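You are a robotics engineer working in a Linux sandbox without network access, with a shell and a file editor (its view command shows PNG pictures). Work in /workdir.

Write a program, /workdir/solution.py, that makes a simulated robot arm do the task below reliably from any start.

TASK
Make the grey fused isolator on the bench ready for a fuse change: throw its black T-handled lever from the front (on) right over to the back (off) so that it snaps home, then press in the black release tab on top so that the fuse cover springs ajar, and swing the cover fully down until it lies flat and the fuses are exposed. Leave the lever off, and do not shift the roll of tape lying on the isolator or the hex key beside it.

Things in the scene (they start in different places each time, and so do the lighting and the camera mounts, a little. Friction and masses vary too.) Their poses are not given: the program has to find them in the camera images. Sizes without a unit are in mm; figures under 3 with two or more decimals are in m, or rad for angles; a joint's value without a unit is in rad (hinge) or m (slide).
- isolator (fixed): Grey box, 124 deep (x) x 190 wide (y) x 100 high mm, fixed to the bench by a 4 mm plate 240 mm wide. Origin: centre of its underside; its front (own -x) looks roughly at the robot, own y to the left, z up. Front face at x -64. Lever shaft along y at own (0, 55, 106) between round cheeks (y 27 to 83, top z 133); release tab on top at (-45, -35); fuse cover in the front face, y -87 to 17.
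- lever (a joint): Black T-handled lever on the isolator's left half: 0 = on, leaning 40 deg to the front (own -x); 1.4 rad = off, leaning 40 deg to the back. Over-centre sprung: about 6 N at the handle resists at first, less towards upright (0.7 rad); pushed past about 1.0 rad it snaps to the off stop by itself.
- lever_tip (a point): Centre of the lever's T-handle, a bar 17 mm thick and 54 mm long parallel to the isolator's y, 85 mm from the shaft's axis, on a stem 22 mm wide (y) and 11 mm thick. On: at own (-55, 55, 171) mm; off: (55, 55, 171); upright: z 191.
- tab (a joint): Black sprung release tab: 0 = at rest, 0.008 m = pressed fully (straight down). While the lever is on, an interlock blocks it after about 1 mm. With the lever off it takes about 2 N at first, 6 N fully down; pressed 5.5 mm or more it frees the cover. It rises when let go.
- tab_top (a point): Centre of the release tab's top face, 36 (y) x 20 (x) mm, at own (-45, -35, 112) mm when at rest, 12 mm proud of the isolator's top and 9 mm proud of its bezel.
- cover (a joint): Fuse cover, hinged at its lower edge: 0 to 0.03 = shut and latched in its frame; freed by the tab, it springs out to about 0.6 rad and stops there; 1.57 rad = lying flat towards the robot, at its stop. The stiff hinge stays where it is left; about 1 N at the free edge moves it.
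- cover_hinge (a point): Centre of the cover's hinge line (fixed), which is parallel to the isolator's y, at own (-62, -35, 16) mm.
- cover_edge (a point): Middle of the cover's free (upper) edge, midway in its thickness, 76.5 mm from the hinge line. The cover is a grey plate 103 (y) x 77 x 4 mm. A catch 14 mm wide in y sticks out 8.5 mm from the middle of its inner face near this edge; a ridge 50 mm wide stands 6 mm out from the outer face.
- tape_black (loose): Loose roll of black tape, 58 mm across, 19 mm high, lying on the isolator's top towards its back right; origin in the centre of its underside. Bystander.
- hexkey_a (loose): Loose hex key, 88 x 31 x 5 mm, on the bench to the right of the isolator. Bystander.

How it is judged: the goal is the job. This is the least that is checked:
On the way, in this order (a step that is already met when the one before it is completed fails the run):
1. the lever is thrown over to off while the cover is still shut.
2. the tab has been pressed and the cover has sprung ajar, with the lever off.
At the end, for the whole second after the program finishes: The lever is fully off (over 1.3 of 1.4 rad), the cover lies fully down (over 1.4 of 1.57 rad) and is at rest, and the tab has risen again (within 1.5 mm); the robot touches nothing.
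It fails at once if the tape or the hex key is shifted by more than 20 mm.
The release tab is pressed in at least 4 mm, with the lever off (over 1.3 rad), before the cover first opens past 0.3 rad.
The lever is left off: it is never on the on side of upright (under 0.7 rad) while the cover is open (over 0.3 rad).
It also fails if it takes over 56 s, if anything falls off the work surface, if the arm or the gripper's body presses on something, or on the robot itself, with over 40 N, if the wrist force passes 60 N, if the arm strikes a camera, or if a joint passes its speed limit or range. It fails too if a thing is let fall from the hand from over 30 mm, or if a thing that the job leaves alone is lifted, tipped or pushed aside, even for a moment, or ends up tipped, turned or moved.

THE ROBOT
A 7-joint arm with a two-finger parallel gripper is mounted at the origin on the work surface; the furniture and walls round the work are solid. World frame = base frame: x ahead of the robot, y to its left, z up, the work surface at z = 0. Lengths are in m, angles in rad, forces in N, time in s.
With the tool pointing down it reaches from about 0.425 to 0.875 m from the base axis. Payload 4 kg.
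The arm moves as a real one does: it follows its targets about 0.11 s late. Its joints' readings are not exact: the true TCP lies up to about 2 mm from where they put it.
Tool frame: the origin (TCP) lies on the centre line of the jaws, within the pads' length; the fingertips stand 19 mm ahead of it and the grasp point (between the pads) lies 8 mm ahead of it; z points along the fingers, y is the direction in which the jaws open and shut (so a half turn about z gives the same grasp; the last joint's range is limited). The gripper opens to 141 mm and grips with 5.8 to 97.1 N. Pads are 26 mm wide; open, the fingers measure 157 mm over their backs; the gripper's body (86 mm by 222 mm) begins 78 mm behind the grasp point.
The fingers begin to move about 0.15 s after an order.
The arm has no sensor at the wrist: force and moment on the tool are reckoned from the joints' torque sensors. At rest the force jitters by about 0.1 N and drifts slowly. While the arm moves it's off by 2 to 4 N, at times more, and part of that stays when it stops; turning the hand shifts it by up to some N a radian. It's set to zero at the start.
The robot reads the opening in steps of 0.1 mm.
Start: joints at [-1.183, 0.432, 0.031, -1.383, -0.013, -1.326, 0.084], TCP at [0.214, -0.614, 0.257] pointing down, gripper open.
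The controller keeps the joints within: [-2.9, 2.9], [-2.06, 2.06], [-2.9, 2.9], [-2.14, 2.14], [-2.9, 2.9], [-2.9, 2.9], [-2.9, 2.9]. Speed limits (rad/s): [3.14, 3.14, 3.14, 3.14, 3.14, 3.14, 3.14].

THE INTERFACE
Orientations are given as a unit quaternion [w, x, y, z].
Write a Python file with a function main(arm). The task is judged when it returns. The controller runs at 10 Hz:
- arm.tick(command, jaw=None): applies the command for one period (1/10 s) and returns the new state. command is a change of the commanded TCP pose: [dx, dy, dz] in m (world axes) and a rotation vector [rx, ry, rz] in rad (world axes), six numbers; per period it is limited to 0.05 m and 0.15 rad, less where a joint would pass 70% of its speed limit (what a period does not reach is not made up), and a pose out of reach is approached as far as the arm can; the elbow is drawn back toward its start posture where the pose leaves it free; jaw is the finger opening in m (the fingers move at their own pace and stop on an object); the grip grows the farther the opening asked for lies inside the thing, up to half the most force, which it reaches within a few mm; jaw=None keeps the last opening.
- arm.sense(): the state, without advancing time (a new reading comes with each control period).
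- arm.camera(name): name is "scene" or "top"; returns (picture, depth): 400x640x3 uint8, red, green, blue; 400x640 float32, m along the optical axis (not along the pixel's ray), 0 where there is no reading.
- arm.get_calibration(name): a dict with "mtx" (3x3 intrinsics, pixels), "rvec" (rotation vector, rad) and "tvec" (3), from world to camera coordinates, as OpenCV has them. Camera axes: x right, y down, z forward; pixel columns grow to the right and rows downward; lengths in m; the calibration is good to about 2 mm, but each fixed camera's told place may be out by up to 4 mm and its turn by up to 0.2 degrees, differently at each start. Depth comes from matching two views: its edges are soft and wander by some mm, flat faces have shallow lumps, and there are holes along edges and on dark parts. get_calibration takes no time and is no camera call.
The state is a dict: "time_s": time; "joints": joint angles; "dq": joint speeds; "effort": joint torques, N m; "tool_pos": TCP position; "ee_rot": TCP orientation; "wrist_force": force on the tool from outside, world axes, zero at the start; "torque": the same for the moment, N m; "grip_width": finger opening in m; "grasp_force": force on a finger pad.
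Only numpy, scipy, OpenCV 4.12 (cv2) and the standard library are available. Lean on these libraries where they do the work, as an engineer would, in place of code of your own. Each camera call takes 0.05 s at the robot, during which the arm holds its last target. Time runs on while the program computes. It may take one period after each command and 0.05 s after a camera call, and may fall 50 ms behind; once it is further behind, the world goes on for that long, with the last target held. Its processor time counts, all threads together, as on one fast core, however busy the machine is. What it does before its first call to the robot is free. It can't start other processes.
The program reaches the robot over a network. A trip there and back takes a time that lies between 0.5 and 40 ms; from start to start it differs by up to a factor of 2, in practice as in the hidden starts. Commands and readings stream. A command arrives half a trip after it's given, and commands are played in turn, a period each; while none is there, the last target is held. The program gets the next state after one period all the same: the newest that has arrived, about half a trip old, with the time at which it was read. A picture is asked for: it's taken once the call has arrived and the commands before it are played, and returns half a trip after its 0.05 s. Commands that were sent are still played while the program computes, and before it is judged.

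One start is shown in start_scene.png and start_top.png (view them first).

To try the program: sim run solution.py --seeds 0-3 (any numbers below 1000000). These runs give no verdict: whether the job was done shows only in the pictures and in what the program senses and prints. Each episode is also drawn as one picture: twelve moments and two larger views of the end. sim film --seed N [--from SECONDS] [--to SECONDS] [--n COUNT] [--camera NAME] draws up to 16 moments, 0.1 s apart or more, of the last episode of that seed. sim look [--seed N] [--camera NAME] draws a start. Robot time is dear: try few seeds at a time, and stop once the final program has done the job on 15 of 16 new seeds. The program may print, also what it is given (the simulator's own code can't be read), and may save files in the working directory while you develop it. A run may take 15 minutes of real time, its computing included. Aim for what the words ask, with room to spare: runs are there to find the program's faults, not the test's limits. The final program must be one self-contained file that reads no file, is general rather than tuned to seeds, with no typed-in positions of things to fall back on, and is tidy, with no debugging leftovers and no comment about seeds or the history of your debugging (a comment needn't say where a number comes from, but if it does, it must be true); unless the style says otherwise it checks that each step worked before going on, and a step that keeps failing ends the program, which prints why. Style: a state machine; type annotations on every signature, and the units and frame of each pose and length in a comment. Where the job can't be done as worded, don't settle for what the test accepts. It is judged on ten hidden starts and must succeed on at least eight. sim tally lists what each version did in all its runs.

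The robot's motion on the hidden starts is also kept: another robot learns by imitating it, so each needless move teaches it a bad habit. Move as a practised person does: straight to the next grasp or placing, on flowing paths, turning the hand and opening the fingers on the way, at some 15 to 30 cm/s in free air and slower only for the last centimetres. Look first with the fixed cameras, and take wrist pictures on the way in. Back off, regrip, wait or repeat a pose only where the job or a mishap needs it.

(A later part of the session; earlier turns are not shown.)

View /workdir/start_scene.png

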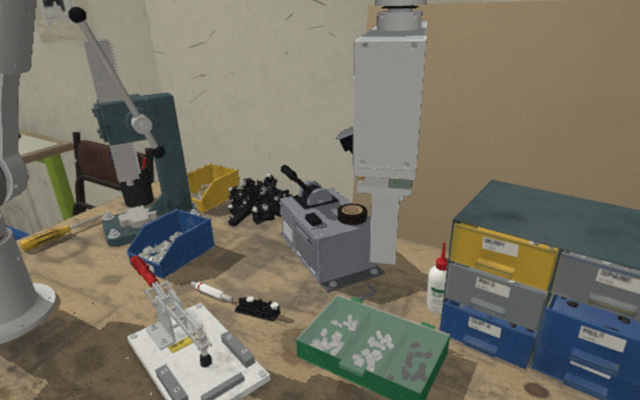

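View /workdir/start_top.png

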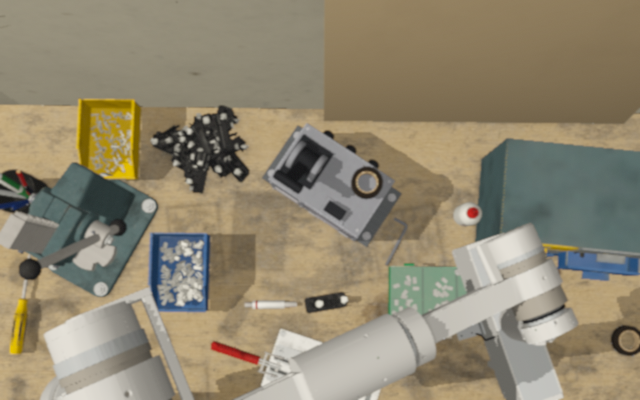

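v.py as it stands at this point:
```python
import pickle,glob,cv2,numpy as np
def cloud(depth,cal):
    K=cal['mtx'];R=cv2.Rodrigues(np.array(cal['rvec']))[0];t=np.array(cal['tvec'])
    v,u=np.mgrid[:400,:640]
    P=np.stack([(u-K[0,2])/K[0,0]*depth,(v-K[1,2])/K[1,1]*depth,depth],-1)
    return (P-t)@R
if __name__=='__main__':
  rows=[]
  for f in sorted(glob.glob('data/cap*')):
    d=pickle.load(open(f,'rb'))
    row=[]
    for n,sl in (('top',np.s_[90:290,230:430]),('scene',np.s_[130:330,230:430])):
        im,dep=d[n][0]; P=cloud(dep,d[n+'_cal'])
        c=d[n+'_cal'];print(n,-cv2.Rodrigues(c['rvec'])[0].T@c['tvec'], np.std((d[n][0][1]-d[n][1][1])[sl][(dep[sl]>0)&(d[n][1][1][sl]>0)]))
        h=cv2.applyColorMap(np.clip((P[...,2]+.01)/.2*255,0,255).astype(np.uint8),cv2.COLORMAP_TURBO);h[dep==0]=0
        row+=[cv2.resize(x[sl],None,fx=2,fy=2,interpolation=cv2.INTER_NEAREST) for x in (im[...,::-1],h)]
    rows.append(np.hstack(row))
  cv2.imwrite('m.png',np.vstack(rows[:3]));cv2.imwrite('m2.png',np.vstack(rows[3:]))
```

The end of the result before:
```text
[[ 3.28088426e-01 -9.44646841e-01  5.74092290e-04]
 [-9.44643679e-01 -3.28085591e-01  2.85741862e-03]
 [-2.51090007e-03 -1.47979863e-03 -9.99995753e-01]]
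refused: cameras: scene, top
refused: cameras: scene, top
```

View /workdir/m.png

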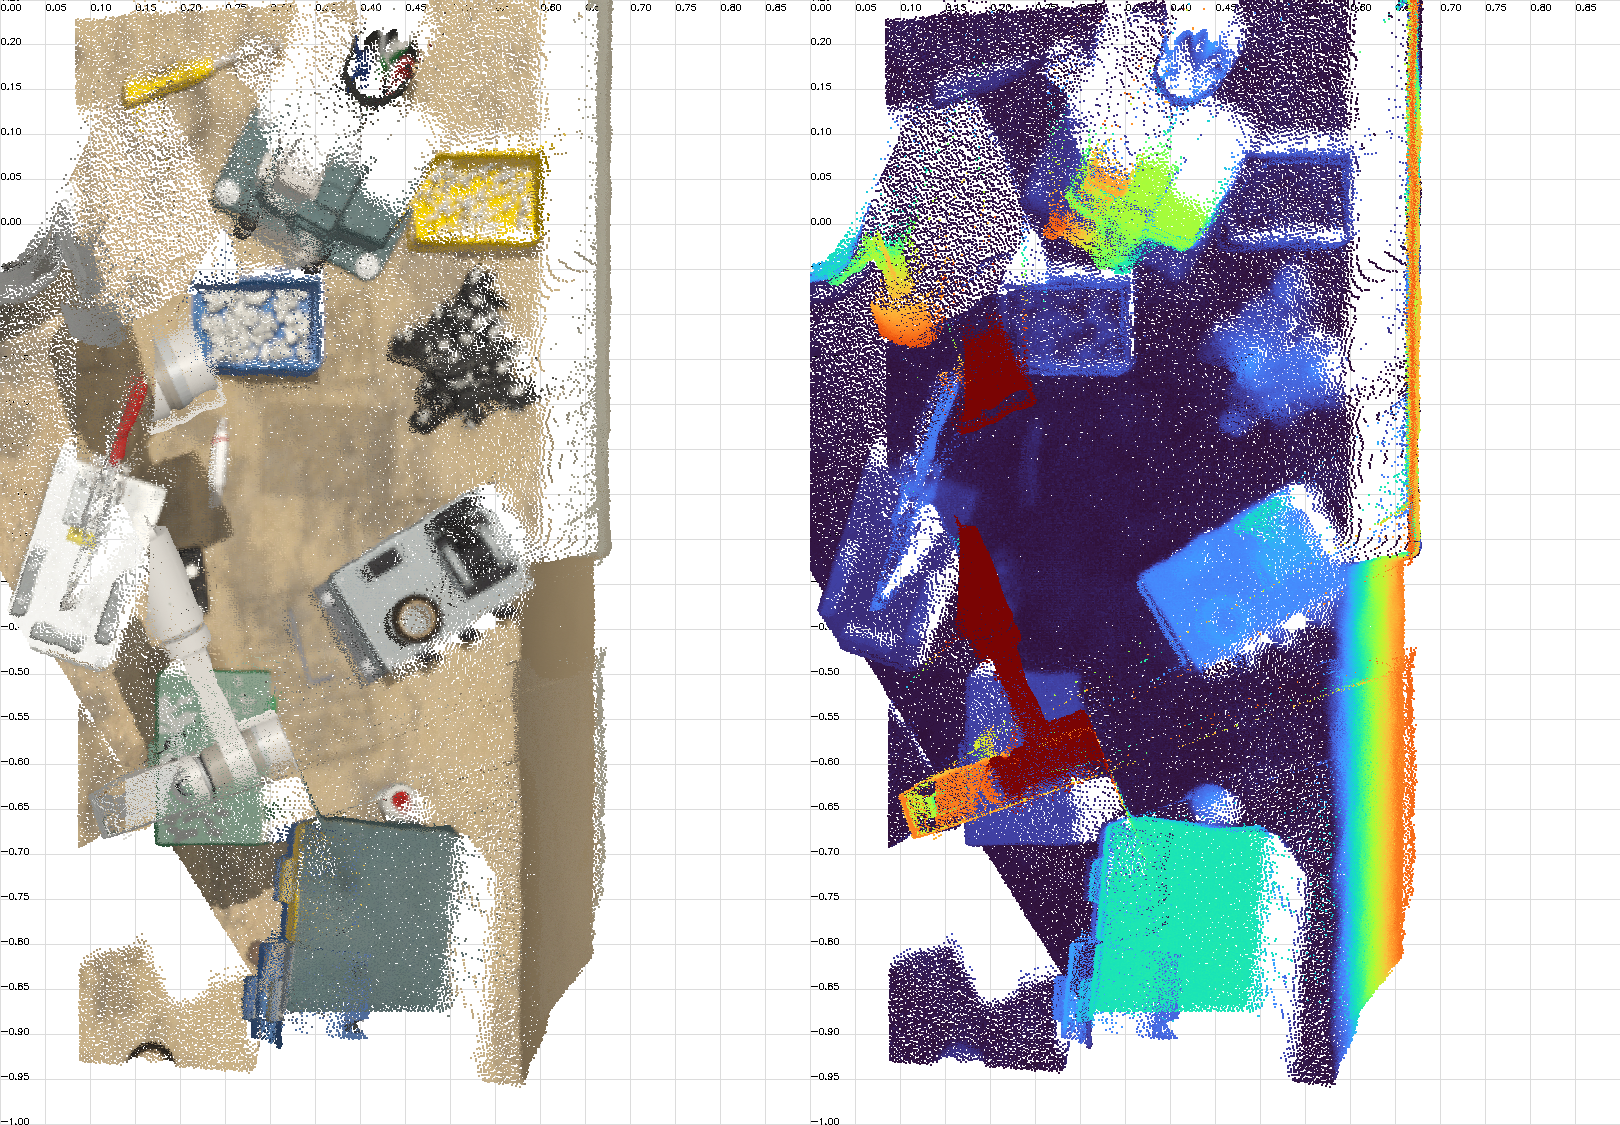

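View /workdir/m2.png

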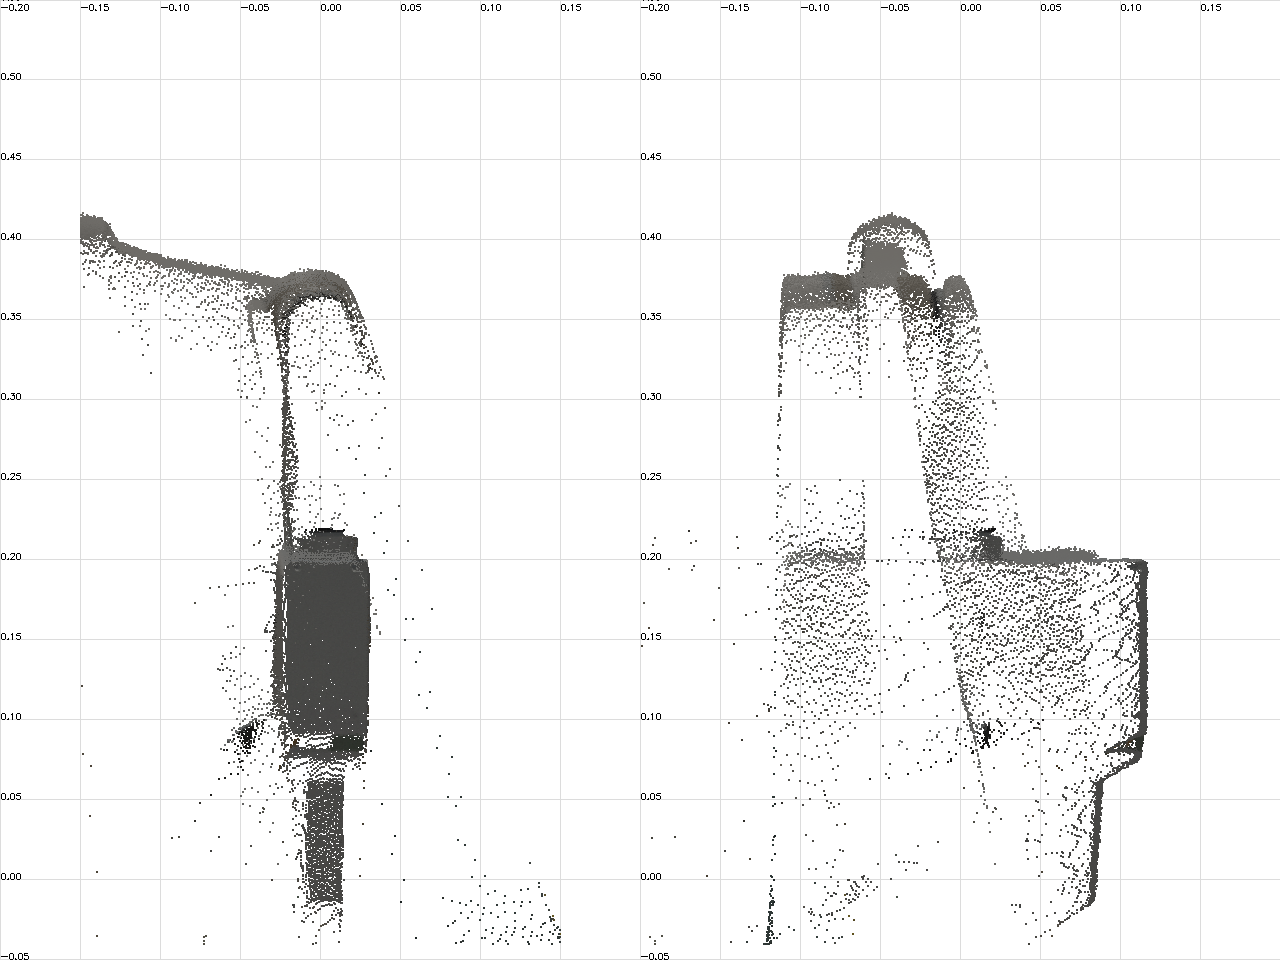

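```bash
cd /workdir; cat > per.py <<'E'
from v import *
import time
from scipy.optimize import least_squares
from scipy.ndimage import map_coordinates
def rz(a): c,s=np.cos(a),np.sin(a); return np.array([[c,-s,0],[s,c,0],[0,0,1]])
def w(p,pose): return np.asarray(p)@rz(pose[2]).T+[pose[0],pose[1],0]
def proj(P,cal):
    R=cv2.Rodrigues(cal['rvec'])[0];c=P@R.T+cal['tvec'];return (c@cal['mtx'].T)[:,:2]/c[:,2:]
def coarse(dep,cal):
    P=cloud(dep,cal)[dep>0]
    P=P[(P[:,2]>.08)&(P[:,2]<.2)]
    cell=.003;n=700
    ij=np.round(P[:,:2]/cell).astype(int)+n//2
    ij=ij[((ij>=0)&(ij<n)).all(1)]
    m=np.zeros((n,n),np.uint8);m[ij[:,1],ij[:,0]]=1
    m=cv2.morphologyEx(m,cv2.MORPH_CLOSE,np.ones((5,5),np.uint8))
    m=cv2.morphologyEx(m,cv2.MORPH_OPEN,cv2.getStructuringElement(cv2.MORPH_ELLIPSE,(21,21)))
    out=[]
    for c in cv2.findContours(m,cv2.RETR_EXTERNAL,cv2.CHAIN_APPROX_SIMPLE)[0]:
        (u,v),(a,b),ang=cv2.minAreaRect(c)
        if a>b: a,b,ang=b,a,ang+90
        xy=(np.array([u,v])-n//2)*cell;yaw=np.radians(ang)
        if xy@[np.cos(yaw),np.sin(yaw)]<0: yaw-=np.pi
        out.append((abs(a*cell-.124)+abs(b*cell-.19),a*cell,b*cell,np.array([*xy,yaw])))
    out.sort(key=lambda o:o[0]);print([np.round(o[1:3],3) for o in out])
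    return out[0][3]
C=np.array([[-.062,-.095,.1],[.062,-.095,.1],[.062,.095,.1],[-.062,.095,.1]])
def outline():
    t=np.linspace(.06,.94,30)[:,None]
    return np.vstack([C[i]+t*(C[(i+1)%4]-C[i]) for i in range(4)]),np.vstack([np.tile((C[(i+1)%4]-C[i]),(30,1)) for i in range(4)])
def refine(im,cal,pose):
    p,tg=outline();f=cv2.GaussianBlur(im.astype(np.float32),(0,0),.7)
    for reach in (5,3,2):
        uv=proj(w(p,pose),cal);d=proj(w(p+.01*tg,pose),cal)-uv;n=d[:,::-1]*[1,-1];n/=np.linalg.norm(n,axis=1)[:,None]
        s=np.arange(-reach,reach+.01,.25)
        g=(uv[:,None]+s[None,:,None]*n[:,None]).astype(np.float32)
        prof=cv2.remap(f,g,None,cv2.INTER_CUBIC)
        gr=np.linalg.norm(np.gradient(prof,axis=1),axis=2)
        e=uv+s[gr.argmax(1)][:,None]*n
        r=least_squares(lambda q:((proj(w(p,q),cal)-e)*n).sum(1),pose,loss='cauchy',f_scale=.7,x_scale=[.001,.001,.01])
        pose=r.x
    return pose,e,r.fun
if __name__=='__main__':
  tiles=[]
  for f in sorted(glob.glob('data/cap*')):
    d=pickle.load(open(f,'rb'));t=time.time()
    p0=coarse(d['top'][0][1],d['top_cal']);print('coarse',p0*[1000,1000,57.3],time.time()-t, np.hypot(*p0[:2]), np.degrees(np.arctan2(p0[1],p0[0])))
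    for n in('top','scene'):
        im=d[n][0][0];p,e,r=refine(im,d[n+'_cal'],p0)
        print(n,np.round((p-p0)[:2]@rz(p0[2])[:2,:2]*1000,1),np.degrees(p[2]-p0[2]).round(2),np.mean(abs(r)<.7),np.median(r.reshape(4,-1),1).round(2))
        c=proj(w([[0,0,.09]],p),d[n+'_cal'])[0].astype(int)-[80,80];S=3
        T=cv2.resize(im[c[1]:c[1]+160,c[0]:c[0]+160,::-1],None,fx=S,fy=S,interpolation=cv2.INTER_CUBIC)
        to=lambda uv:np.round((uv-c+.5)*S-.5).astype(int)
        for q in to(e): cv2.circle(T,q,1,(0,0,255),-1)
        for q in to(proj(w(np.vstack([C,[[-.045,-.035,.112],[-.055,.028,.171],[-.055,.082,.171]]]),p),d[n+'_cal'])): cv2.circle(T,q,2,(0,255,0),-1)
        tiles.append(T)
  cv2.imwrite('m.png',np.vstack([np.hstack(tiles[i:i+4]) for i in(0,4,8)]))
E
python3 per.py
```

View /workdir/m.png

```text
[array([0.132, 0.195]), array([0.066, 0.081]), array([0.06 , 0.066])]
coarse [ 481.13708496 -393.67089844  -60.02278117] 0.03391146659851074 0.6216668487230896 -39.29035439354041
top [-1.1 -1.2] 0.18 0.825 [0.32 0.1  0.43 0.04]
scene [-4.8 -2.9] -2.61 0.575 [ 0.61 -0.27  0.83 -1.75]
[array([0.131, 0.191]), array([0.23 , 0.236])]
coarse [ 464.33486938 -299.66226196  -17.44847452] 0.029351472854614258 0.5526340038138112 -32.836502681595114
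top [ 0.4 -1.1] -1.1 0.8083333333333333 [ 0.16  0.01  0.21 -0.11]
scene [ 4.1 -8.4] -1.91 0.7 [ 0.01 -0.35  0.07 -0.26]
[array([0.127, 0.193]), array([0.219, 0.23 ])]
coarse [ 452.55038452 -390.04769897  -57.38498312] 0.022004365921020508 0.5974437697440077 -40.75765313551097
top [-1.1  0.4] 0.99 0.7416666666666667 [0.41 0.23 0.43 0.21]
scene [-6.3 -6.2] 1.55 0.7583333333333333 [ 0.09 -0.38  0.43 -0.18]
[array([0.128, 0.189]), array([0.209, 0.23 ])]
coarse [ 433.15374756 -400.26928711  -33.69254513] 0.020658254623413086 0.5897776455810285 -42.740446512526525
top [2.5 0. ] -0.81 0.7666666666666667 [ 0.03 -0.   -0.28  0.  ]
scene [-1.8  1.5] -0.24 0.6916666666666667 [ 0.01 -0.13 -0.01  0.01]
[array([0.129, 0.188]), array([0.21 , 0.231])]
coarse [ 495.61853027 -362.30461121  -59.30464585] 0.022410869598388672 0.6139237402573489 -36.16736620327905
top [-1.1 -0.3] 2.4 0.8166666666666667 [ 0.15 -0.03  0.19 -0.23]
scene [-0.6  2.7] 3.15 0.7416666666666667 [ 0.01 -0.29  0.49 -0.28]
[array([0.131, 0.192]), array([0.126, 0.156]), array([0.083, 0.085])]
coarse [ 486.40979004 -324.73443604  -47.60606842] 0.02148747444152832 0.5848477902778773 -33.72766501764316
top [0.4 1.7] -0.13 0.7333333333333333 [0.39 0.02 1.03 0.06]
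scene [-0.4  2.2] 0.84 0.7333333333333333 [ 0.02 -0.15  0.36 -0.08]
```

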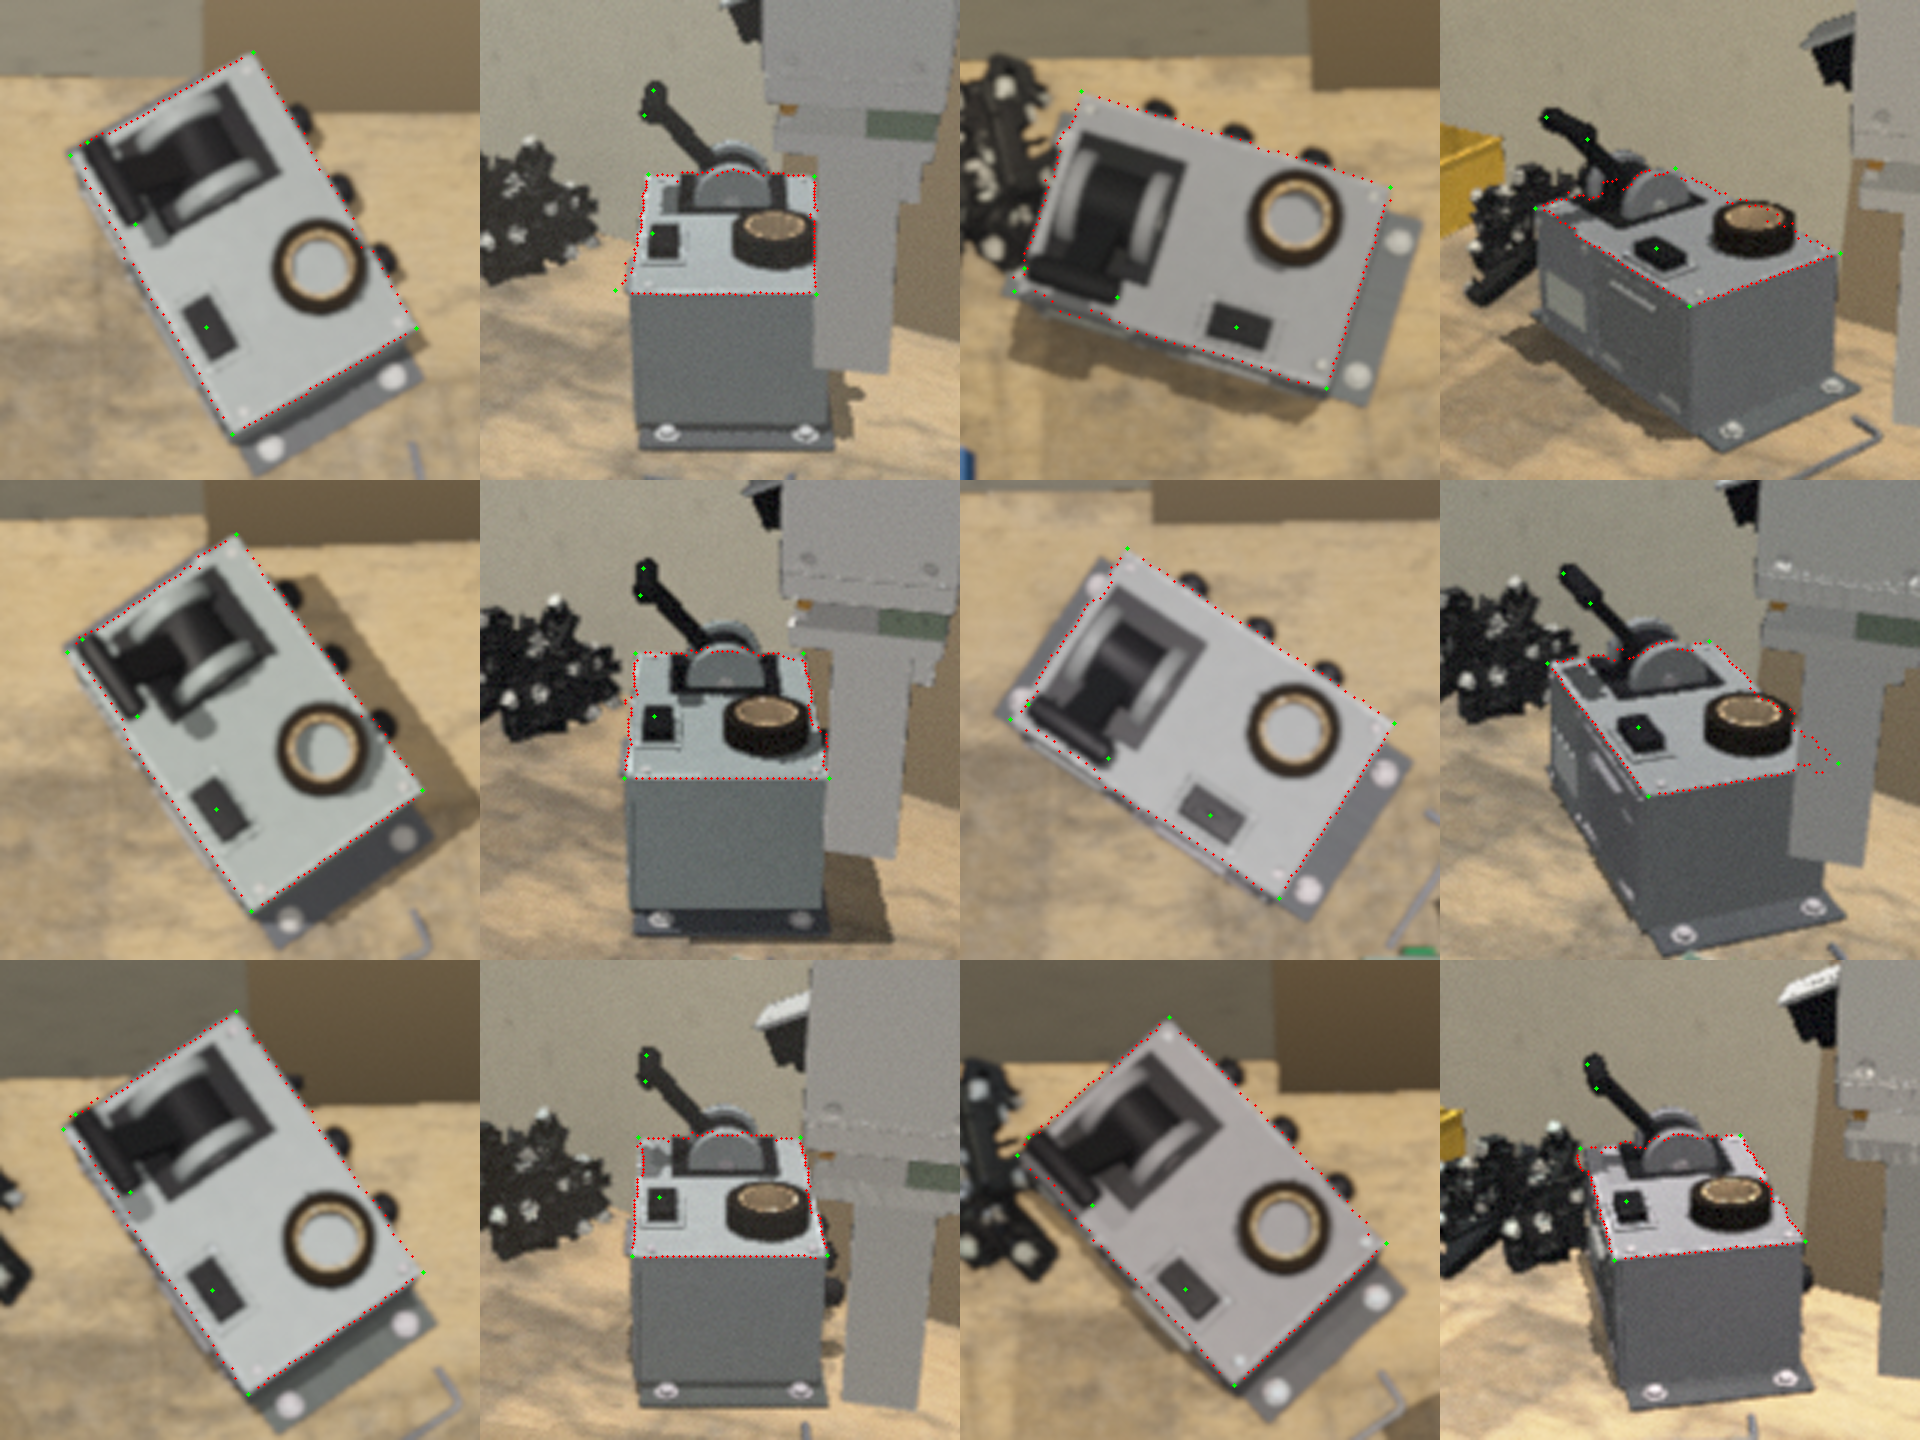

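```bash
cd /workdir; cat > solution.py <<'E'
"""Make the fused isolator ready for a fuse change.

The shut fingers serve as one fingertip: they throw the lever, press the release
tab and sweep the cover down. The top camera finds the isolator, and the scene
camera checks each step.

Units: m, rad, N, s. Frames:
  world - the robot's base: x ahead, y left, z up, the bench at z = 0.
  own   - the isolator's: origin under its centre, x to its back, y left, z up.
  tool  - origin at the TCP, z along the fingers, y along the jaws' travel.
"""
from dataclasses import dataclass
from enum import Enum, auto
from typing import Any, Callable

import cv2
import numpy as np
from numpy.typing import ArrayLike, NDArray
from scipy.interpolate import CubicSpline
from scipy.optimize import least_squares
from scipy.spatial.transform import Rotation, Slerp

Array = NDArray[np.float64]

# The isolator: lengths in m, own frame; joint angles in rad.
BOX_DEPTH, BOX_WIDTH, BOX_HEIGHT = 0.124, 0.190, 0.100
FRONT_X = -0.064
LEVER_SHAFT = np.array([0.0, 0.055, 0.106])
LEVER_LENGTH, HANDLE_RADIUS, HANDLE_LENGTH = 0.085, 0.0085, 0.054
LEVER_UPRIGHT = 0.7
TAB_TOP = np.array([-0.045, -0.035, 0.112])
TAB_TRAVEL = 0.008
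COVER_HINGE = np.array([-0.062, -0.035, 0.016])
COVER_LENGTH, COVER_WIDTH, COVER_THICKNESS = 0.0765, 0.103, 0.004
COVER_FLAT = 1.57

# The hand: m, tool frame. A box is given by its centre and its half sizes.
FINGERTIP = np.array([0.0, 0.0, 0.019])
FINGER_HALF_WIDTH = 0.013
HAND_BOXES = (
    (np.array([-0.013, 0.0, -0.135]), np.array([0.043, 0.111, 0.065])),  # body
    (np.array([0.0, 0.0, -0.335]), np.array([0.090, 0.110, 0.045])),  # wrist
)

# Motion.
PERIOD = 0.1  # s
TRAVEL_SPEED, NEAR_SPEED, PUSH_SPEED, PRESS_SPEED = 0.28, 0.16, 0.09, 0.015  # m/s
ACCELERATION = 0.6  # m/s^2, along and across the path
TURN_SPEED = 0.9  # rad/s
LEVER_LEAN = 0.26  # rad; leaning to the front keeps the wrist off what stands behind
WALL_CLEARANCE = 0.035  # m, wanted between the hand and its surroundings
COLLISION_FORCE, TAB_FORCE, COVER_FORCE = 25.0, 10.0, 6.0  # N
MAX_ATTEMPTS = 3


class StepFailed(Exception):
    """A step did not have its effect; the message says why."""


@dataclass(frozen=True)
class Placement:
    """The isolator's pose in the world: x, y in m, yaw about z in rad."""

    x: float
    y: float
    yaw: float

    @property
    def rotation(self) -> Rotation:
        """Turn from own axes to world axes."""
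        return Rotation.from_euler("z", self.yaw)

    def to_world(self, points: ArrayLike) -> Array:
        """Points in m, own frame -> m, world frame."""
        return self.rotation.apply(points) + (self.x, self.y, 0.0)

    def to_own(self, points: Array) -> Array:
        """Points in m, world frame -> m, own frame."""
        return (points - (self.x, self.y, 0.0)) @ self.rotation.as_matrix()


# ------------------------------------------------------------------ perception


class View:
    """One picture of a fixed camera, with its depth and calibration."""

    def __init__(self, arm: Any, name: str) -> None:
        self.picture, self.depth = arm.camera(name)
        calibration = arm.get_calibration(name)
        self.mtx, self.rvec, self.tvec = (
            np.asarray(calibration[key], float) for key in ("mtx", "rvec", "tvec"))

    def project(self, points: Array) -> Array:
        """Points in m, world frame -> pixels (column, row)."""
        return cv2.projectPoints(points, self.rvec, self.tvec, self.mtx, None)[0][:, 0]

    def cloud(self, around: Array | None = None) -> tuple[Array, Array]:
        """Seen points (m, world frame) and their brightness (0 to 255).

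        With `around` (points in m, world frame), only their part of the picture.
        """
        valid = self.depth > 0
        if around is not None:
            window = np.zeros(valid.shape, np.uint8)
            cv2.rectangle(window, cv2.boundingRect(self.project(around).astype(np.int32)), 1, -1)
            valid &= window > 0
        rows, cols = np.nonzero(valid)
        rays = np.column_stack([cols, rows, np.ones(len(rows))]) @ np.linalg.inv(self.mtx).T
        points = (rays * self.depth[valid][:, None] - self.tvec) @ cv2.Rodrigues(self.rvec)[0]
        return points, cv2.cvtColor(self.picture, cv2.COLOR_RGB2GRAY)[valid]


def find_box(top: View) -> Placement:
    """Rough pose of the isolator: the raised patch whose size is that of its top."""
    cell, reach = 0.003, 1.0  # m; the map covers world x and y within +-reach
    points, _ = top.cloud()
    height = points[:, 2] - np.median(points[np.abs(points[:, 2]) < 0.025, 2])  # m over the bench
    raised = points[(height > BOX_HEIGHT - 0.02) & (height < BOX_HEIGHT + 0.1), :2]
    cols, rows = np.round((raised[np.abs(raised).max(axis=1) < reach] + reach) / cell).astype(int).T
    mask = np.zeros((int(2 * reach / cell) + 2,) * 2, np.uint8)
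    mask[rows, cols] = 1
    mask = cv2.morphologyEx(mask, cv2.MORPH_CLOSE, np.ones((5, 5), np.uint8))
    mask = cv2.morphologyEx(mask, cv2.MORPH_OPEN, cv2.getStructuringElement(cv2.MORPH_ELLIPSE, (21, 21)))

    best, least_misfit = None, 0.04  # misfit in m, both sides together
    for contour in cv2.findContours(mask, cv2.RETR_EXTERNAL, cv2.CHAIN_APPROX_SIMPLE)[0]:
        centre, (depth, width), degrees = cv2.minAreaRect(contour)
        if depth > width:
            depth, width, degrees = width, depth, degrees + 90
        misfit = abs(depth * cell - BOX_DEPTH) + abs(width * cell - BOX_WIDTH)
        if misfit < least_misfit:
            x, y = np.array(centre) * cell - reach  # m, world frame
            bearing = np.arctan2(y, x)  # the front looks roughly at the robot
            yaw = bearing + (np.radians(degrees) - bearing + np.pi / 2) % np.pi - np.pi / 2
            best, least_misfit = Placement(x, y, yaw), misfit
    if best is None:
        raise StepFailed("nothing of the isolator's size is in the top view")
    return best


def fit_outline(top: View, rough: Placement) -> Placement:
    """Refine the pose by fitting the rim of the top face to the picture's edges."""
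    corners = np.array([[-1, -1, 2], [1, -1, 2], [1, 1, 2], [-1, 1, 2]]) / 2
    corners = corners * (BOX_DEPTH, BOX_WIDTH, BOX_HEIGHT)  # m, own frame
    sides = np.roll(corners, -1, axis=0) - corners
    shares = np.linspace(0.06, 0.94, 30)
    rim = (corners + shares[:, None, None] * sides).reshape(-1, 3)  # m, own frame
    along = np.tile(sides, (len(shares), 1))
    picture = cv2.GaussianBlur(top.picture.astype(np.float32), (0, 0), 0.7)

    def misses(pose: Array, edges: Array, normals: Array) -> Array:
        """Pixels between the rim at pose (x, y in m, yaw in rad; world) and the edges."""
        return np.sum((top.project(Placement(*pose).to_world(rim)) - edges) * normals, axis=1)

    place = rough
    for search in (5, 3, 2):  # pixels to either side of the rim
        pixels = top.project(place.to_world(rim))
        normals = (top.project(place.to_world(rim + 0.01 * along)) - pixels)[:, ::-1] * (1, -1)
        normals /= np.linalg.norm(normals, axis=1, keepdims=True)
        offsets = np.linspace(-search, search, 8 * search + 1)
        probes = (pixels[:, None] + offsets[:, None] * normals[:, None]).astype(np.float32)
        profiles = cv2.remap(picture, probes, None, cv2.INTER_CUBIC)
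        contrast = np.linalg.norm(np.gradient(profiles, axis=1), axis=2)
        edges = pixels + offsets[contrast.argmax(axis=1), None] * normals
        fit = least_squares(misses, (place.x, place.y, place.yaw), args=(edges, normals),
                            loss="cauchy", f_scale=0.7, x_scale=(0.001, 0.001, 0.01))
        place = Placement(*fit.x)
    if np.mean(np.abs(fit.fun) < 1.0) < 0.55:
        raise StepFailed("the isolator's outline does not match the top view")
    return place


def points_about(view: View, place: Placement, pivot: Array, reach: float) -> tuple[Array, Array]:
    """Seen points near a pivot (m, own frame), relative to it, and their brightness.

    `reach` (m) is how far from the pivot they are wanted.
    """
    cube = np.array([[x, y, z] for x in (-1, 1) for y in (-1, 1) for z in (0, 1)]) * reach
    points, brightness = view.cloud(place.to_world(pivot + cube))
    return place.to_own(points) - pivot, brightness


def lever_angle(view: View, place: Placement) -> float:
    """The lever's angle in rad (0 = on), from the black points on its handle's circle."""
    points, brightness = points_about(view, place, LEVER_SHAFT, LEVER_LENGTH + 0.015)
    x, y, z = points.T
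    handle = ((np.abs(np.hypot(x, z) - LEVER_LENGTH) < 0.02) & (z > 0.035)
              & (np.abs(y) < HANDLE_LENGTH / 2 + 0.01) & (brightness < 80))
    if handle.sum() < 15:
        raise StepFailed("the lever's handle cannot be seen")
    return float(np.median(np.arctan2(x[handle], z[handle]))) + LEVER_UPRIGHT


def cover_angle(view: View, place: Placement) -> float:
    """The cover's angle in rad, from the points in its swing; 0 if none stands out."""
    x, y, z = points_about(view, place, COVER_HINGE, COVER_LENGTH + 0.01)[0].T
    radius = np.hypot(x, z)
    plate = ((radius > 0.04) & (radius < COVER_LENGTH) & (np.abs(y) < COVER_WIDTH / 2)
             & (x < -0.015) & (z > -COVER_HINGE[2] / 2))
    if plate.sum() < 40:
        return 0.0
    return float(np.median(np.arctan2(-x[plate], z[plate])))


# -------------------------------------------------------------------- geometry


def hand_rotation(heading: float, lean: float = 0.0) -> Rotation:
    """Tool orientation in the world, fingers down.

    Tool x points along `heading` (rad about world z), and the wrist leans back
    from it by `lean` (rad).
    """
    return Rotation.from_euler("ZYX", (heading, -lean, np.pi))


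def tip_behind_handle(angle: float, hand: Rotation) -> Array:
    """Fingertip position (m, own frame) at which the fingers' side meets the handle.

    `angle` is the lever's (rad); `hand` is the tool's orientation in own axes.
    """
    overlap = 0.012  # m of finger below the handle's centre
    lean = angle - LEVER_UPRIGHT
    handle = LEVER_SHAFT + LEVER_LENGTH * np.array([np.sin(lean), 0.0, np.cos(lean)])
    fingers = hand.apply((0.0, 0.0, 1.0))
    push = np.cross(fingers, (0.0, 1.0, 0.0))
    return handle + overlap * fingers - (FINGER_HALF_WIDTH + HANDLE_RADIUS) * push / np.linalg.norm(push)


def tip_on_cover(angle: float) -> Array:
    """Fingertip position (m, own frame) on the cover's free edge at `angle` (rad)."""
    beside_catch = 0.027  # m along own y
    inset = np.interp(angle, (0.95, COVER_FLAT), (0.001, 0.008))  # m along own x
    edge = Rotation.from_euler("y", -angle).apply((COVER_THICKNESS / 2, 0.0, COVER_LENGTH))
    return COVER_HINGE + edge + (inset, beside_catch, 0.0)


def clearance(tip: Array, hand: Rotation, obstacles: Array) -> float:
    """Gap in m from the hand to the obstacles, disregarding a few stray points.

    The fingertip, the hand's orientation and the obstacle points are in the world (m).
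    """
    points = (obstacles - tip) @ hand.as_matrix() + FINGERTIP  # m, tool frame
    gaps = np.min([np.linalg.norm(np.maximum(np.abs(points - centre) - half, 0.0), axis=1)
                   for centre, half in HAND_BOXES], axis=0)
    strays = 20
    return float(np.partition(gaps, strays)[strays]) if len(gaps) > strays else np.inf


def choose_lever_hand(place: Placement, views: list[View]) -> Rotation:
    """Tool orientation (world) for the throw: as square to the lever as there is room for."""
    points = np.vstack([view.cloud()[0][::2] for view in views])  # m, world frame
    own = place.to_own(points)
    obstacles = points[(np.hypot(own[:, 0], own[:, 1] - LEVER_SHAFT[1]) < 0.25)
                       & (own[:, 2] > LEVER_SHAFT[2] + LEVER_LENGTH + 0.02)]
    options = []
    for turn in sorted(np.linspace(-0.75, 0.75, 11), key=abs):
        hand = hand_rotation(place.yaw + turn, LEVER_LEAN)
        tip = place.to_world(tip_behind_handle(LEVER_THROWN, place.rotation.inv() * hand))
        gap = clearance(tip, hand, obstacles)
        if gap >= WALL_CLEARANCE:
            return hand
        options.append((gap, hand))
    gap, hand = max(options, key=lambda option: option[0])
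    if gap < 0.01:
        raise StepFailed("there is no room for the hand behind the lever")
    return hand


LEVER_THROWN = 1.12  # rad, well past where it snaps over by itself

# ---------------------------------------------------------------------- motion


@dataclass(frozen=True)
class Waypoint:
    """A fingertip position (m, world frame) and the speed to pass it with (m/s)."""

    position: Array
    speed: float


def plan(start: Array, waypoints: list[Waypoint], turn: float, turn_by: int) -> tuple[Array, Array]:
    """Time a smooth path from `start` (m, world frame) through the waypoints.

    The hand turns through `turn` (rad) until waypoint number `turn_by`. Returns for
    each period the fingertip's position (m, world frame) and the share of the turn done.
    """
    knots = np.vstack([start] + [waypoint.position for waypoint in waypoints])
    chords = np.maximum(np.linalg.norm(np.diff(knots, axis=0), axis=1), 1e-4)
    marks = np.concatenate([[0.0], np.cumsum(chords)])  # m along the path
    curve = CubicSpline(marks, knots, bc_type="natural")
    s, ds = np.linspace(0.0, marks[-1], 300, retstep=True)
    turn_length = marks[turn_by + 1]
    progress = np.minimum(s / turn_length, 1.0)
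    share = progress * progress * (3 - 2 * progress)

    limits = [waypoint.speed for waypoint in waypoints]
    speed = np.min([
        np.sqrt(np.interp(s, marks, np.square([TRAVEL_SPEED] + limits))),
        np.sqrt(ACCELERATION / np.maximum(np.linalg.norm(curve(s, 2), axis=1), 1e-6)),
        TURN_SPEED / np.maximum(turn * np.gradient(share, ds), 1e-6),
    ], axis=0)
    speed[[0, -1]] = 0.0
    gain = 2 * ACCELERATION * s  # the square of the speed changes no faster than this
    square = np.minimum(np.minimum.accumulate(speed ** 2 - gain) + gain,
                        np.minimum.accumulate((speed ** 2 + gain)[::-1])[::-1] - gain)
    speed = np.sqrt(np.maximum(square, 0.0))
    times = np.concatenate([[0.0], np.cumsum(2 * ds / (speed[1:] + speed[:-1]))])
    ticks = np.linspace(0.0, times[-1], int(np.ceil(times[-1] / PERIOD)) + 1)[1:]
    return curve(np.interp(ticks, times, s)), np.interp(ticks, times, share)


class Hand:
    """Moves the shut fingers' tip along smooth paths while watching the force on it."""

    def __init__(self, arm: Any) -> None:
        self.arm = arm
        self.state = arm.sense()
        self.rotation = Rotation.from_quat(self.state["ee_rot"], scalar_first=True)  # commanded, world
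        self.tip = self.measured_tip()  # commanded; m, world frame

    def measured_tip(self) -> Array:
        """The fingertip as the joints report it: m, world frame."""
        rotation = Rotation.from_quat(self.state["ee_rot"], scalar_first=True)
        return self.state["tool_pos"] + rotation.apply(FINGERTIP)

    def step(self, tip: Array, rotation: Rotation) -> None:
        """Command the fingertip (m, world frame) and the orientation (world) for a period."""
        shift = tip - rotation.apply(FINGERTIP) - (self.tip - self.rotation.apply(FINGERTIP))
        turn = (rotation * self.rotation.inv()).as_rotvec()
        self.state = self.arm.tick(np.concatenate([shift, turn]), jaw=0.0)
        self.tip, self.rotation = tip, rotation

    def settle(self, periods: int) -> None:
        """Hold the target while the arm catches up with it."""
        for _ in range(periods):
            self.step(self.tip, self.rotation)

    def follow(self, waypoints: list[Waypoint], rotation: Rotation, turn_by: int = 0,
               stop: Callable[[], bool] | None = None) -> None:
        """Pass through the waypoints, or until `stop` says so.

        The hand has the orientation `rotation` (world) from waypoint number `turn_by` on.
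        """
        tips, shares = plan(self.tip, waypoints, (rotation * self.rotation.inv()).magnitude(), turn_by)
        rotations = Slerp((0.0, 1.0), Rotation.concatenate([self.rotation, rotation]))(shares)
        for tip, orientation in zip(tips, rotations):
            self.step(tip, orientation)
            if stop is not None and stop():
                return
            force = np.linalg.norm(self.state["wrist_force"])
            if force > COLLISION_FORCE:
                self.step(self.measured_tip(), self.rotation)
                raise StepFailed(f"the hand met {force:.0f} N on its way")

    def meets(self, force: float, below: float) -> Callable[[], bool]:
        """A test for a rise of `force` (N) in the upward push on the fingers.

        The rise counts from the last reading above the height `below` (m, world z).
        """
        unloaded = self.state["wrist_force"][2]

        def test() -> bool:
            nonlocal unloaded
            if self.measured_tip()[2] > below:
                unloaded = self.state["wrist_force"][2]
            return self.state["wrist_force"][2] - unloaded > force

        return test


# --------------------------------------------------------------- state machine


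class State(Enum):
    LOCATE = auto()
    THROW_LEVER = auto()
    PRESS_TAB = auto()
    LOWER_COVER = auto()
    CONFIRM = auto()
    DONE = auto()


class Job:
    """Each state does one step, checks it, and returns the next or raises StepFailed."""

    place: Placement
    lever_hand: Rotation  # tool orientation for the throw, world

    def __init__(self, arm: Any) -> None:
        self.arm = arm
        self.hand = Hand(arm)
        self.failures = dict.fromkeys(State, 0)
        self.cover = 0.0  # rad, as last seen

    def run(self) -> None:
        """Step through the states; one that keeps failing ends the job."""
        steps = {State.LOCATE: self.locate, State.THROW_LEVER: self.throw_lever,
                 State.PRESS_TAB: self.press_tab, State.LOWER_COVER: self.lower_cover,
                 State.CONFIRM: self.confirm}
        state = State.LOCATE
        while state is not State.DONE:
            try:
                state = steps[state]()
            except StepFailed as reason:
                self.failures[state] += 1
                print(f"{state.name} failed: {reason}")
                if self.failures[state] == MAX_ATTEMPTS:
                    print(f"Giving up: {state.name} failed {MAX_ATTEMPTS} times.")
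                    return
        print("Done: the lever is off and the cover lies flat.")

    def via(self, position: ArrayLike, speed: float) -> Waypoint:
        """A waypoint from a fingertip position in m, own frame, and a speed in m/s."""
        return Waypoint(self.place.to_world(position), speed)

    def locate(self) -> State:
        """Find the isolator, with its lever on, and choose how to hold the hand."""
        top, scene = View(self.arm, "top"), View(self.arm, "scene")
        self.place = fit_outline(top, find_box(top))
        self.lever_hand = choose_lever_hand(self.place, [top, scene])
        return State.THROW_LEVER

    def throw_lever(self) -> State:
        """Swing in front of the handle and push it along its arc until it snaps over."""
        hand = self.place.rotation.inv() * self.lever_hand  # own axes
        arc = [tip_behind_handle(angle, hand) for angle in np.linspace(0.0, LEVER_THROWN, 7)]
        path = [self.via(arc[0] + (-0.036, -0.045, 0.006), NEAR_SPEED),
                self.via(arc[0] + (-0.018, -0.006, -0.003), PUSH_SPEED),
                self.via(arc[0], 0.7 * PUSH_SPEED)]
        path += [self.via(point, PUSH_SPEED) for point in arc[1:]]
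        self.hand.follow(path, self.lever_hand)
        self.hand.settle(1)
        self.check_lever_off(View(self.arm, "scene"))
        return State.PRESS_TAB

    def check_lever_off(self, view: View) -> None:
        """Fail unless the lever is seen at the back."""
        angle = lever_angle(view, self.place)
        if angle < 1.25:
            raise StepFailed(f"the lever stands at {angle:.2f} rad")

    def press_tab(self) -> State:
        """Come down on the tab and press it to its stop; the cover must spring out."""
        path = [self.via(TAB_TOP + (0.002, 0.006, 0.024), NEAR_SPEED),
                self.via(TAB_TOP + (0.0, 0.0, 0.004), 0.04),
                self.via(TAB_TOP - (0.0, 0.0, 0.004), PRESS_SPEED),
                self.via(TAB_TOP - (0.0, 0.0, TAB_TRAVEL + 0.003), PRESS_SPEED / 2)]
        self.hand.follow(path, hand_rotation(self.place.yaw),
                         stop=self.hand.meets(TAB_FORCE, below=TAB_TOP[2] + 0.003))
        self.cover = cover_angle(View(self.arm, "scene"), self.place)
        if self.cover < 0.3:
            raise StepFailed("the cover did not spring ajar")
        return State.LOWER_COVER

    def lower_cover(self) -> State:
        """Hop off the tab onto the cover's edge, sweep it down to its stop and lift off."""
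        square = hand_rotation(self.place.yaw)
        arc = [tip_on_cover(angle) for angle in np.linspace(max(0.45, self.cover - 0.3), 1.48, 7)]
        flat = tip_on_cover(COVER_FLAT)
        path = []
        if not self.failures[State.LOWER_COVER]:
            clear_of_front = FRONT_X - FINGER_HALF_WIDTH - 0.010  # m, own x
            path = [self.via(TAB_TOP + (-0.003, 0.002, 0.006), NEAR_SPEED),
                    self.via(TAB_TOP + (-0.025, 0.014, 0.011), NEAR_SPEED),
                    self.via((clear_of_front, flat[1], BOX_HEIGHT + 0.002), NEAR_SPEED)]
        path += [self.via(point, PUSH_SPEED) for point in arc[:-1]]
        path += [self.via(arc[-1], 0.03), self.via(flat + (0.0, 0.0, 0.002), PRESS_SPEED),
                 self.via(flat - (0.0, 0.0, 0.003), PRESS_SPEED / 2)]
        try:
            self.hand.follow(path, square, stop=self.hand.meets(COVER_FORCE, below=arc[-1][2]))
        finally:
            self.hand.follow([self.via((flat[0], flat[1], BOX_HEIGHT + 0.02), TRAVEL_SPEED)], square)
        self.cover = cover_angle(View(self.arm, "scene"), self.place)
        if self.cover < 1.42:
            raise StepFailed(f"the cover stands at {self.cover:.2f} rad")
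        return State.CONFIRM

    def confirm(self) -> State:
        """With the hand clear, see that the lever has stayed off."""
        self.check_lever_off(View(self.arm, "scene"))
        return State.DONE


def main(arm: Any) -> None:
    """Do the job with the given robot."""
    Job(arm).run()
E
cat > mkdev.sh <<'E'
cat solution.py > dev.py
cat >> dev.py <<'F'

_main=main
def main(arm):
    import pickle,time
    log={'ticks':[],'pics':[],'cal':{n:arm.get_calibration(n) for n in('top','scene')}}
    class W:
        def sense(s): return arm.sense()
        def get_calibration(s,n): return arm.get_calibration(n)
        def camera(s,n):
            r=arm.camera(n);log['pics'].append((n,len(log['ticks']),r));return r
        def tick(s,c,jaw=None):
            r=arm.tick(c,jaw=jaw);log['ticks'].append((np.array(c),r));return r
    log['s0']=arm.sense()
    j=Job(W())
    try: j.run()
    finally:
        log['place']=(j.place.x,j.place.y,j.place.yaw)
        fn=f'/workdir/data/run_{time.time_ns()}.pkl';print(fn,np.round(log['place'],3))
        pickle.dump(log,open(fn,'wb'))
F
E
cat > off.py <<'E'
import pickle,glob,time,numpy as np,cv2
import solution as S
from scipy.spatial.transform import Rotation as R
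np.set_printoptions(precision=1,suppress=True,linewidth=200)
class A:
    def __init__(s,d): s.d=d;s.st=dict(d['state']);s.log=[]
    def camera(s,n): return s.d[n][0]
    def get_calibration(s,n): return s.d[n+'_cal']
    def sense(s): return s.st
    def tick(s,c,jaw=None):
        s.st=dict(s.st);s.st['tool_pos']=s.st['tool_pos']+c[:3]
        s.st['ee_rot']=(R.from_rotvec(c[3:])*R.from_quat(s.st['ee_rot'],scalar_first=True)).as_quat(scalar_first=True)
        s.log.append((s.st,c));return s.st
for k,f in enumerate(sorted(glob.glob('data/cap*'))):
    a=A(pickle.load(open(f,'rb')));j=S.Job(a);t=time.process_time();j.locate();t=time.process_time()-t
    v=S.View(a,'scene')
    print(j.place,round(t,2),'turn',np.degrees(j.lever_hand.as_euler('ZYX')[0]-j.place.yaw).round(),S.lever_angle(v,j.place),S.cover_angle(v,j.place))
    for st in(j.throw_lever,j.press_tab,j.lower_cover):
        try: st()
        except S.StepFailed as e: pass
    P=np.vstack([S.View(a,n).cloud()[0] for n in('top','scene')]);P=P[(P[:,0]>.36)|(P[:,1]>-.1)&(P[:,0]>.25)]
    cl=[]
    for s,c in a.log:
        r=R.from_quat(s['ee_rot'],scalar_first=True);tip=s['tool_pos']+r.apply(S.FINGERTIP);cl.append(S.clearance(tip,r,P)*1000)
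        if k==0: print(j.place.to_own(tip)*1000,round(np.linalg.norm(c[:3])*1000,1),round(np.linalg.norm(c[3:]),2),round(cl[-1]))
    print(len(cl),np.array(cl).astype(int))
E
python3 off.py
```

```text
Placement(x=np.float64(0.47959411778245226), y=np.float64(-0.3932607344293269), yaw=np.float64(-1.044117975178777)) 0.31 turn 17.0 0.08269696288450701 0.0
[  56.1 -337.8  234.6] 3.3 0.0 104
[  49.8 -330.6  233.4] 9.6 0.0 102
[  39.2 -318.6  231.2] 16.2 0.01 92
[  24.6 -301.7  228.2] 22.6 0.02 83
[   6.8 -280.8  224.4] 27.9 0.03 82
[ -10.4 -259.7  220.5] 27.7 0.04 89
[ -26.4 -239.   216.6] 26.7 0.04 88
[ -41.2 -218.6  212.7] 25.7 0.05 94
[ -54.7 -198.4  208.8] 24.7 0.05 96
[ -66.8 -178.6  204.7] 23.7 0.05 106
[ -77.4 -158.9  200.7] 22.8 0.05 115
[ -86.5 -139.6  196.5] 21.9 0.04 122
[ -94.2 -120.5  192.3] 21.0 0.04 122
[-100.4 -101.6  188.1] 20.3 0.04 119
[-105.2  -83.   183.7] 19.6 0.03 117
[-108.6  -64.7  179.4] 19.1 0.03 115
[-110.6  -46.6  174.9] 18.6 0.02 111
[-111.4  -28.9  170.5] 18.3 0.02 106
[-110.9  -11.5  166. ] 18.0 0.01 100
[-109.4    5.6  161.5] 17.7 0.0 92
[-106.7   21.9  157.2] 17.0 0.0 84
[-102.6   35.2  153.8] 14.4 0.0 77
[-96.6  44.7 151.8] 11.4 0.0 71
[-89.4  50.7 151.1] 9.4 0.0 67
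[-81.7  54.  151.5] 8.4 0.0 64
[-74.7  55.6 153.2] 7.3 0.0 64
[-68.9  56.2 156.3] 6.6 0.0 65
[-62.6  56.  161. ] 7.8 0.0 68
[-55.1  55.8 165.7] 8.9 0.0 70
[-46.8  55.9 169.1] 9.0 0.0 71
[-38.1  55.9 171.6] 9.0 0.0 68
[-29.3  55.9 173.3] 9.0 0.0 63
[-20.4  55.9 174.1] 9.0 0.0 57
[-11.4  55.9 173.9] 9.0 0.0 53
[ -2.4  55.9 172.7] 9.0 0.0 47
[  6.2  55.9 170.5] 9.0 0.0 41
[ 13.9  55.9 167.8] 8.1 0.0 37
[ 16.8  55.9 166.7] 3.1 0.0 35
[ 16.8  55.9 166.7] 0.0 0.0 35
[ 14.7  53.2 166.7] 3.4 0.0 37
[  8.5  45.2 166.7] 10.0 0.01 38
[ -1.6  32.  166.3] 16.1 0.04 44
[-13.6  16.1 164.7] 19.2 0.08 38
[-23.4   2.6 161.7] 16.1 0.09 37
[-32.3 -10.3 156. ] 15.9 0.09 32
[-39.5 -22.  146.2] 16.5 0.07 24
[-43.4 -30.1 133.8] 15.2 0.02 17
[-44.8 -34.  122.5] 12.0 0.0 17
[-45. -35. 116.] 6.6 0.0 17
[-45.  -35.1 112.5] 3.5 0.0 15
[-45.  -35.  109.9] 2.7 0.0 13
[-45. -35. 108.] 1.9 0.0 12
[-45.  -35.  106.6] 1.4 0.0 11
[-45.  -35.  105.3] 1.3 0.0 10
[-45.  -35.  104.2] 1.2 0.0 8
[-45.  -35.  103.1] 1.1 0.0 7
[-45.  -35.  102.2] 0.9 0.0 6
[-45.  -35.  101.4] 0.8 0.0 6
[-45. -35. 101.] 0.4 0.0 5
[-45.1 -34.9 104.1] 3.1 0.0 8
[-45.9 -34.2 112.9] 8.8 0.0 16
[-49.9 -32.  120.1] 8.5 0.0 21
[-58.4 -27.6 123.8] 10.3 0.0 27
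[-70. -21. 123.] 13.4 0.0 27
[-79.2 -14.3 117.2] 12.8 0.0 21
[-85.4  -9.2 107.2] 12.8 0.0 12
[-88.6  -7.6  94.3] 13.4 0.0 4
[-92.6  -8.   85.6] 9.6 0.0 5
[-99.9  -8.   81.3] 8.5 0.0 11
[-107.7   -8.    76.9] 8.9 0.0 18
[-114.2   -8.    71. ] 8.7 0.0 25
[-120.1   -8.    64.6] 8.8 0.0 31
[-124.7   -8.    57.3] 8.7 0.0 35
[-127.7   -8.    49. ] 8.8 0.0 38
[-129.8   -8.    40.6] 8.7 0.0 32
[-131.    -8.    32.5] 8.1 0.0 25
[-131.1   -8.    26.9] 5.6 0.0 23
[-130.9   -8.    23.7] 3.2 0.0 21
[-130.6   -8.    21.4] 2.3 0.0 20
[-130.5   -8.    19.7] 1.7 0.0 19
[-130.4   -8.    18.4] 1.3 0.0 18
[-130.4   -8.    17.2] 1.2 0.0 18
[-130.5   -8.    16.2] 1.0 0.0 17
[-130.5   -8.    15.5] 0.7 0.0 17
[-130.5   -8.    15.1] 0.4 0.0 17
[-130.5   -8.    17.7] 2.6 0.0 18
[-130.5   -8.    25.4] 7.8 0.0 22
[-130.5   -8.    38.4] 13.0 0.0 30
[-130.5   -8.    56.5] 18.1 0.0 41
[-130.5   -8.    78.5] 22.0 0.0 41
[-130.5   -8.    96.7] 18.1 0.0 44
[-130.5   -8.   109.6] 13.0 0.0 47
[-130.5   -8.   117.4] 7.8 0.0 51
[-130.5   -8.   120. ] 2.6 0.0 52
94 [104 102  92  83  81  88  87  93  96 106 115 121 121 119 117 114 110 105  99  92  84  77  71  66  64  63  65  68  69  70  68  62  57  53  46  40  37  35  35  37  38  43  38  36  32  23  17  17  17
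  15  13  11  10   9   8   7   6   5   5   8  15  21  27  27  21  12   3   5  11  18  24  30  35  37  31  25  22  20  19  18  18  17  17  17  17  17  22  29  40  41  43  47  50  52]
Placement(x=np.float64(0.46429131941973373), y=np.float64(-0.30075851069033116), yaw=np.float64(-0.32300929258145844)) 0.27 turn -0.0 0.022647258326363717 0.0
93 [140 139 138 138 130 117 123 130 138 147 152 141 130 119 112 108 104 101  96  86  71  59  52  50  52  55  59  63  69  75  78  77  75  73  69  65  61  59  59  60  61  65  67  65  58  46  34  26  22
  20  18  16  15  14  12  11  11  10  13  22  29  33  32  26  17   8   7  13  21  27  32  37  39  41  42  42  41  40  40  40  40  39  39  39  40  41  42  42  44  46  51  55  56]
Placement(x=np.float64(0.4522329787788429), y=np.float64(-0.3889342962369568), yaw=np.float64(-0.9831648204022533)) 0.21 turn 0.0 0.004472023865249031 0.0
93 [113 111 119 127 128 128 121 122 125 131 121 120 110 106 103 101  99  96  92  88  83  78  73  69  67  67  69  71  73  72  64  58  53  46  39  37  33  31  31  34  31  34  43  40  38  40  30  23  19
  17  15  14  13  11  10   9   9   8  11  20  26  31  30  24  15   7   7  13  20  27  33  37  40  42  43  42  41  39  39  38  38  38  38  37  38  41  43  43  43  46  50  54  55]
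Placement(x=np.float64(0.43523293074510644), y=np.float64(-0.4016424999122514), yaw=np.float64(-0.6014385800603979)) 0.22 turn 0.0 -0.016764292661205715 0.0
90 [102  96  87  77  81  84  80  96 104 110 114 108 103 100  97  93  88  83  78  74  71  69  69  70  73  75  76  75  74  71  68  64  60  56  54  54  55  55  53  49  36  31  28  20  18  17  15  12  12
  11  10   9   8   8   7  10  17  23  28  29  25  17   6   2   8  15  22  28  32  35  37  39  39  38  38  38  37  37  37  37  37  37  38  38  38  38  40  46  50  52]
Placement(x=np.float64(0.49480425921479454), y=np.float64(-0.3615145534151951), yaw=np.float64(-0.9945502409072657)) 0.21 turn 17.0 0.09065755531046826 0.0
96 [140 143 142 133 118 113 117 110 111 114 121 129 137 131 126 124 121 118 113 108 101  94  87  80  74  70  68  67  69  72  74  70  64  60  55  50  47  42  35  33  33  34  38  44  46  43  36  32  32
  30  26  23  20  18  17  15  14  13  12  12  11  14  23  30  34  33  27  18   8   9  15  22  28  33  38  37  29  20  15  12   9   8   6   5   4   4   3   6  13  26  43  45  48  52  56  57]
Placement(x=np.float64(0.48803153578249076), y=np.float64(-0.32386294496997386), yaw=np.float64(-0.8351458970890342)) 0.19 turn -0.0 0.03895173574191513 0.0
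95 [115 115 111 107 105 110 122 136 152 167 167 156 143 132 120 111 105 101  96  92  86  77  73  73  71  67  64  64  65  68  71  72  72  71  67  60  54  49  43  41  41  45  54  59  62  61  53  42  29
  21  18  15  13  11  10   9   8   7   6   5   9  17  25  28  27  22  12   3   5  12  19  25  31  35  31  22  15  10   7   6   5   4   3   3   2   2   3   9  20  38  42  44  47  50  52]
```

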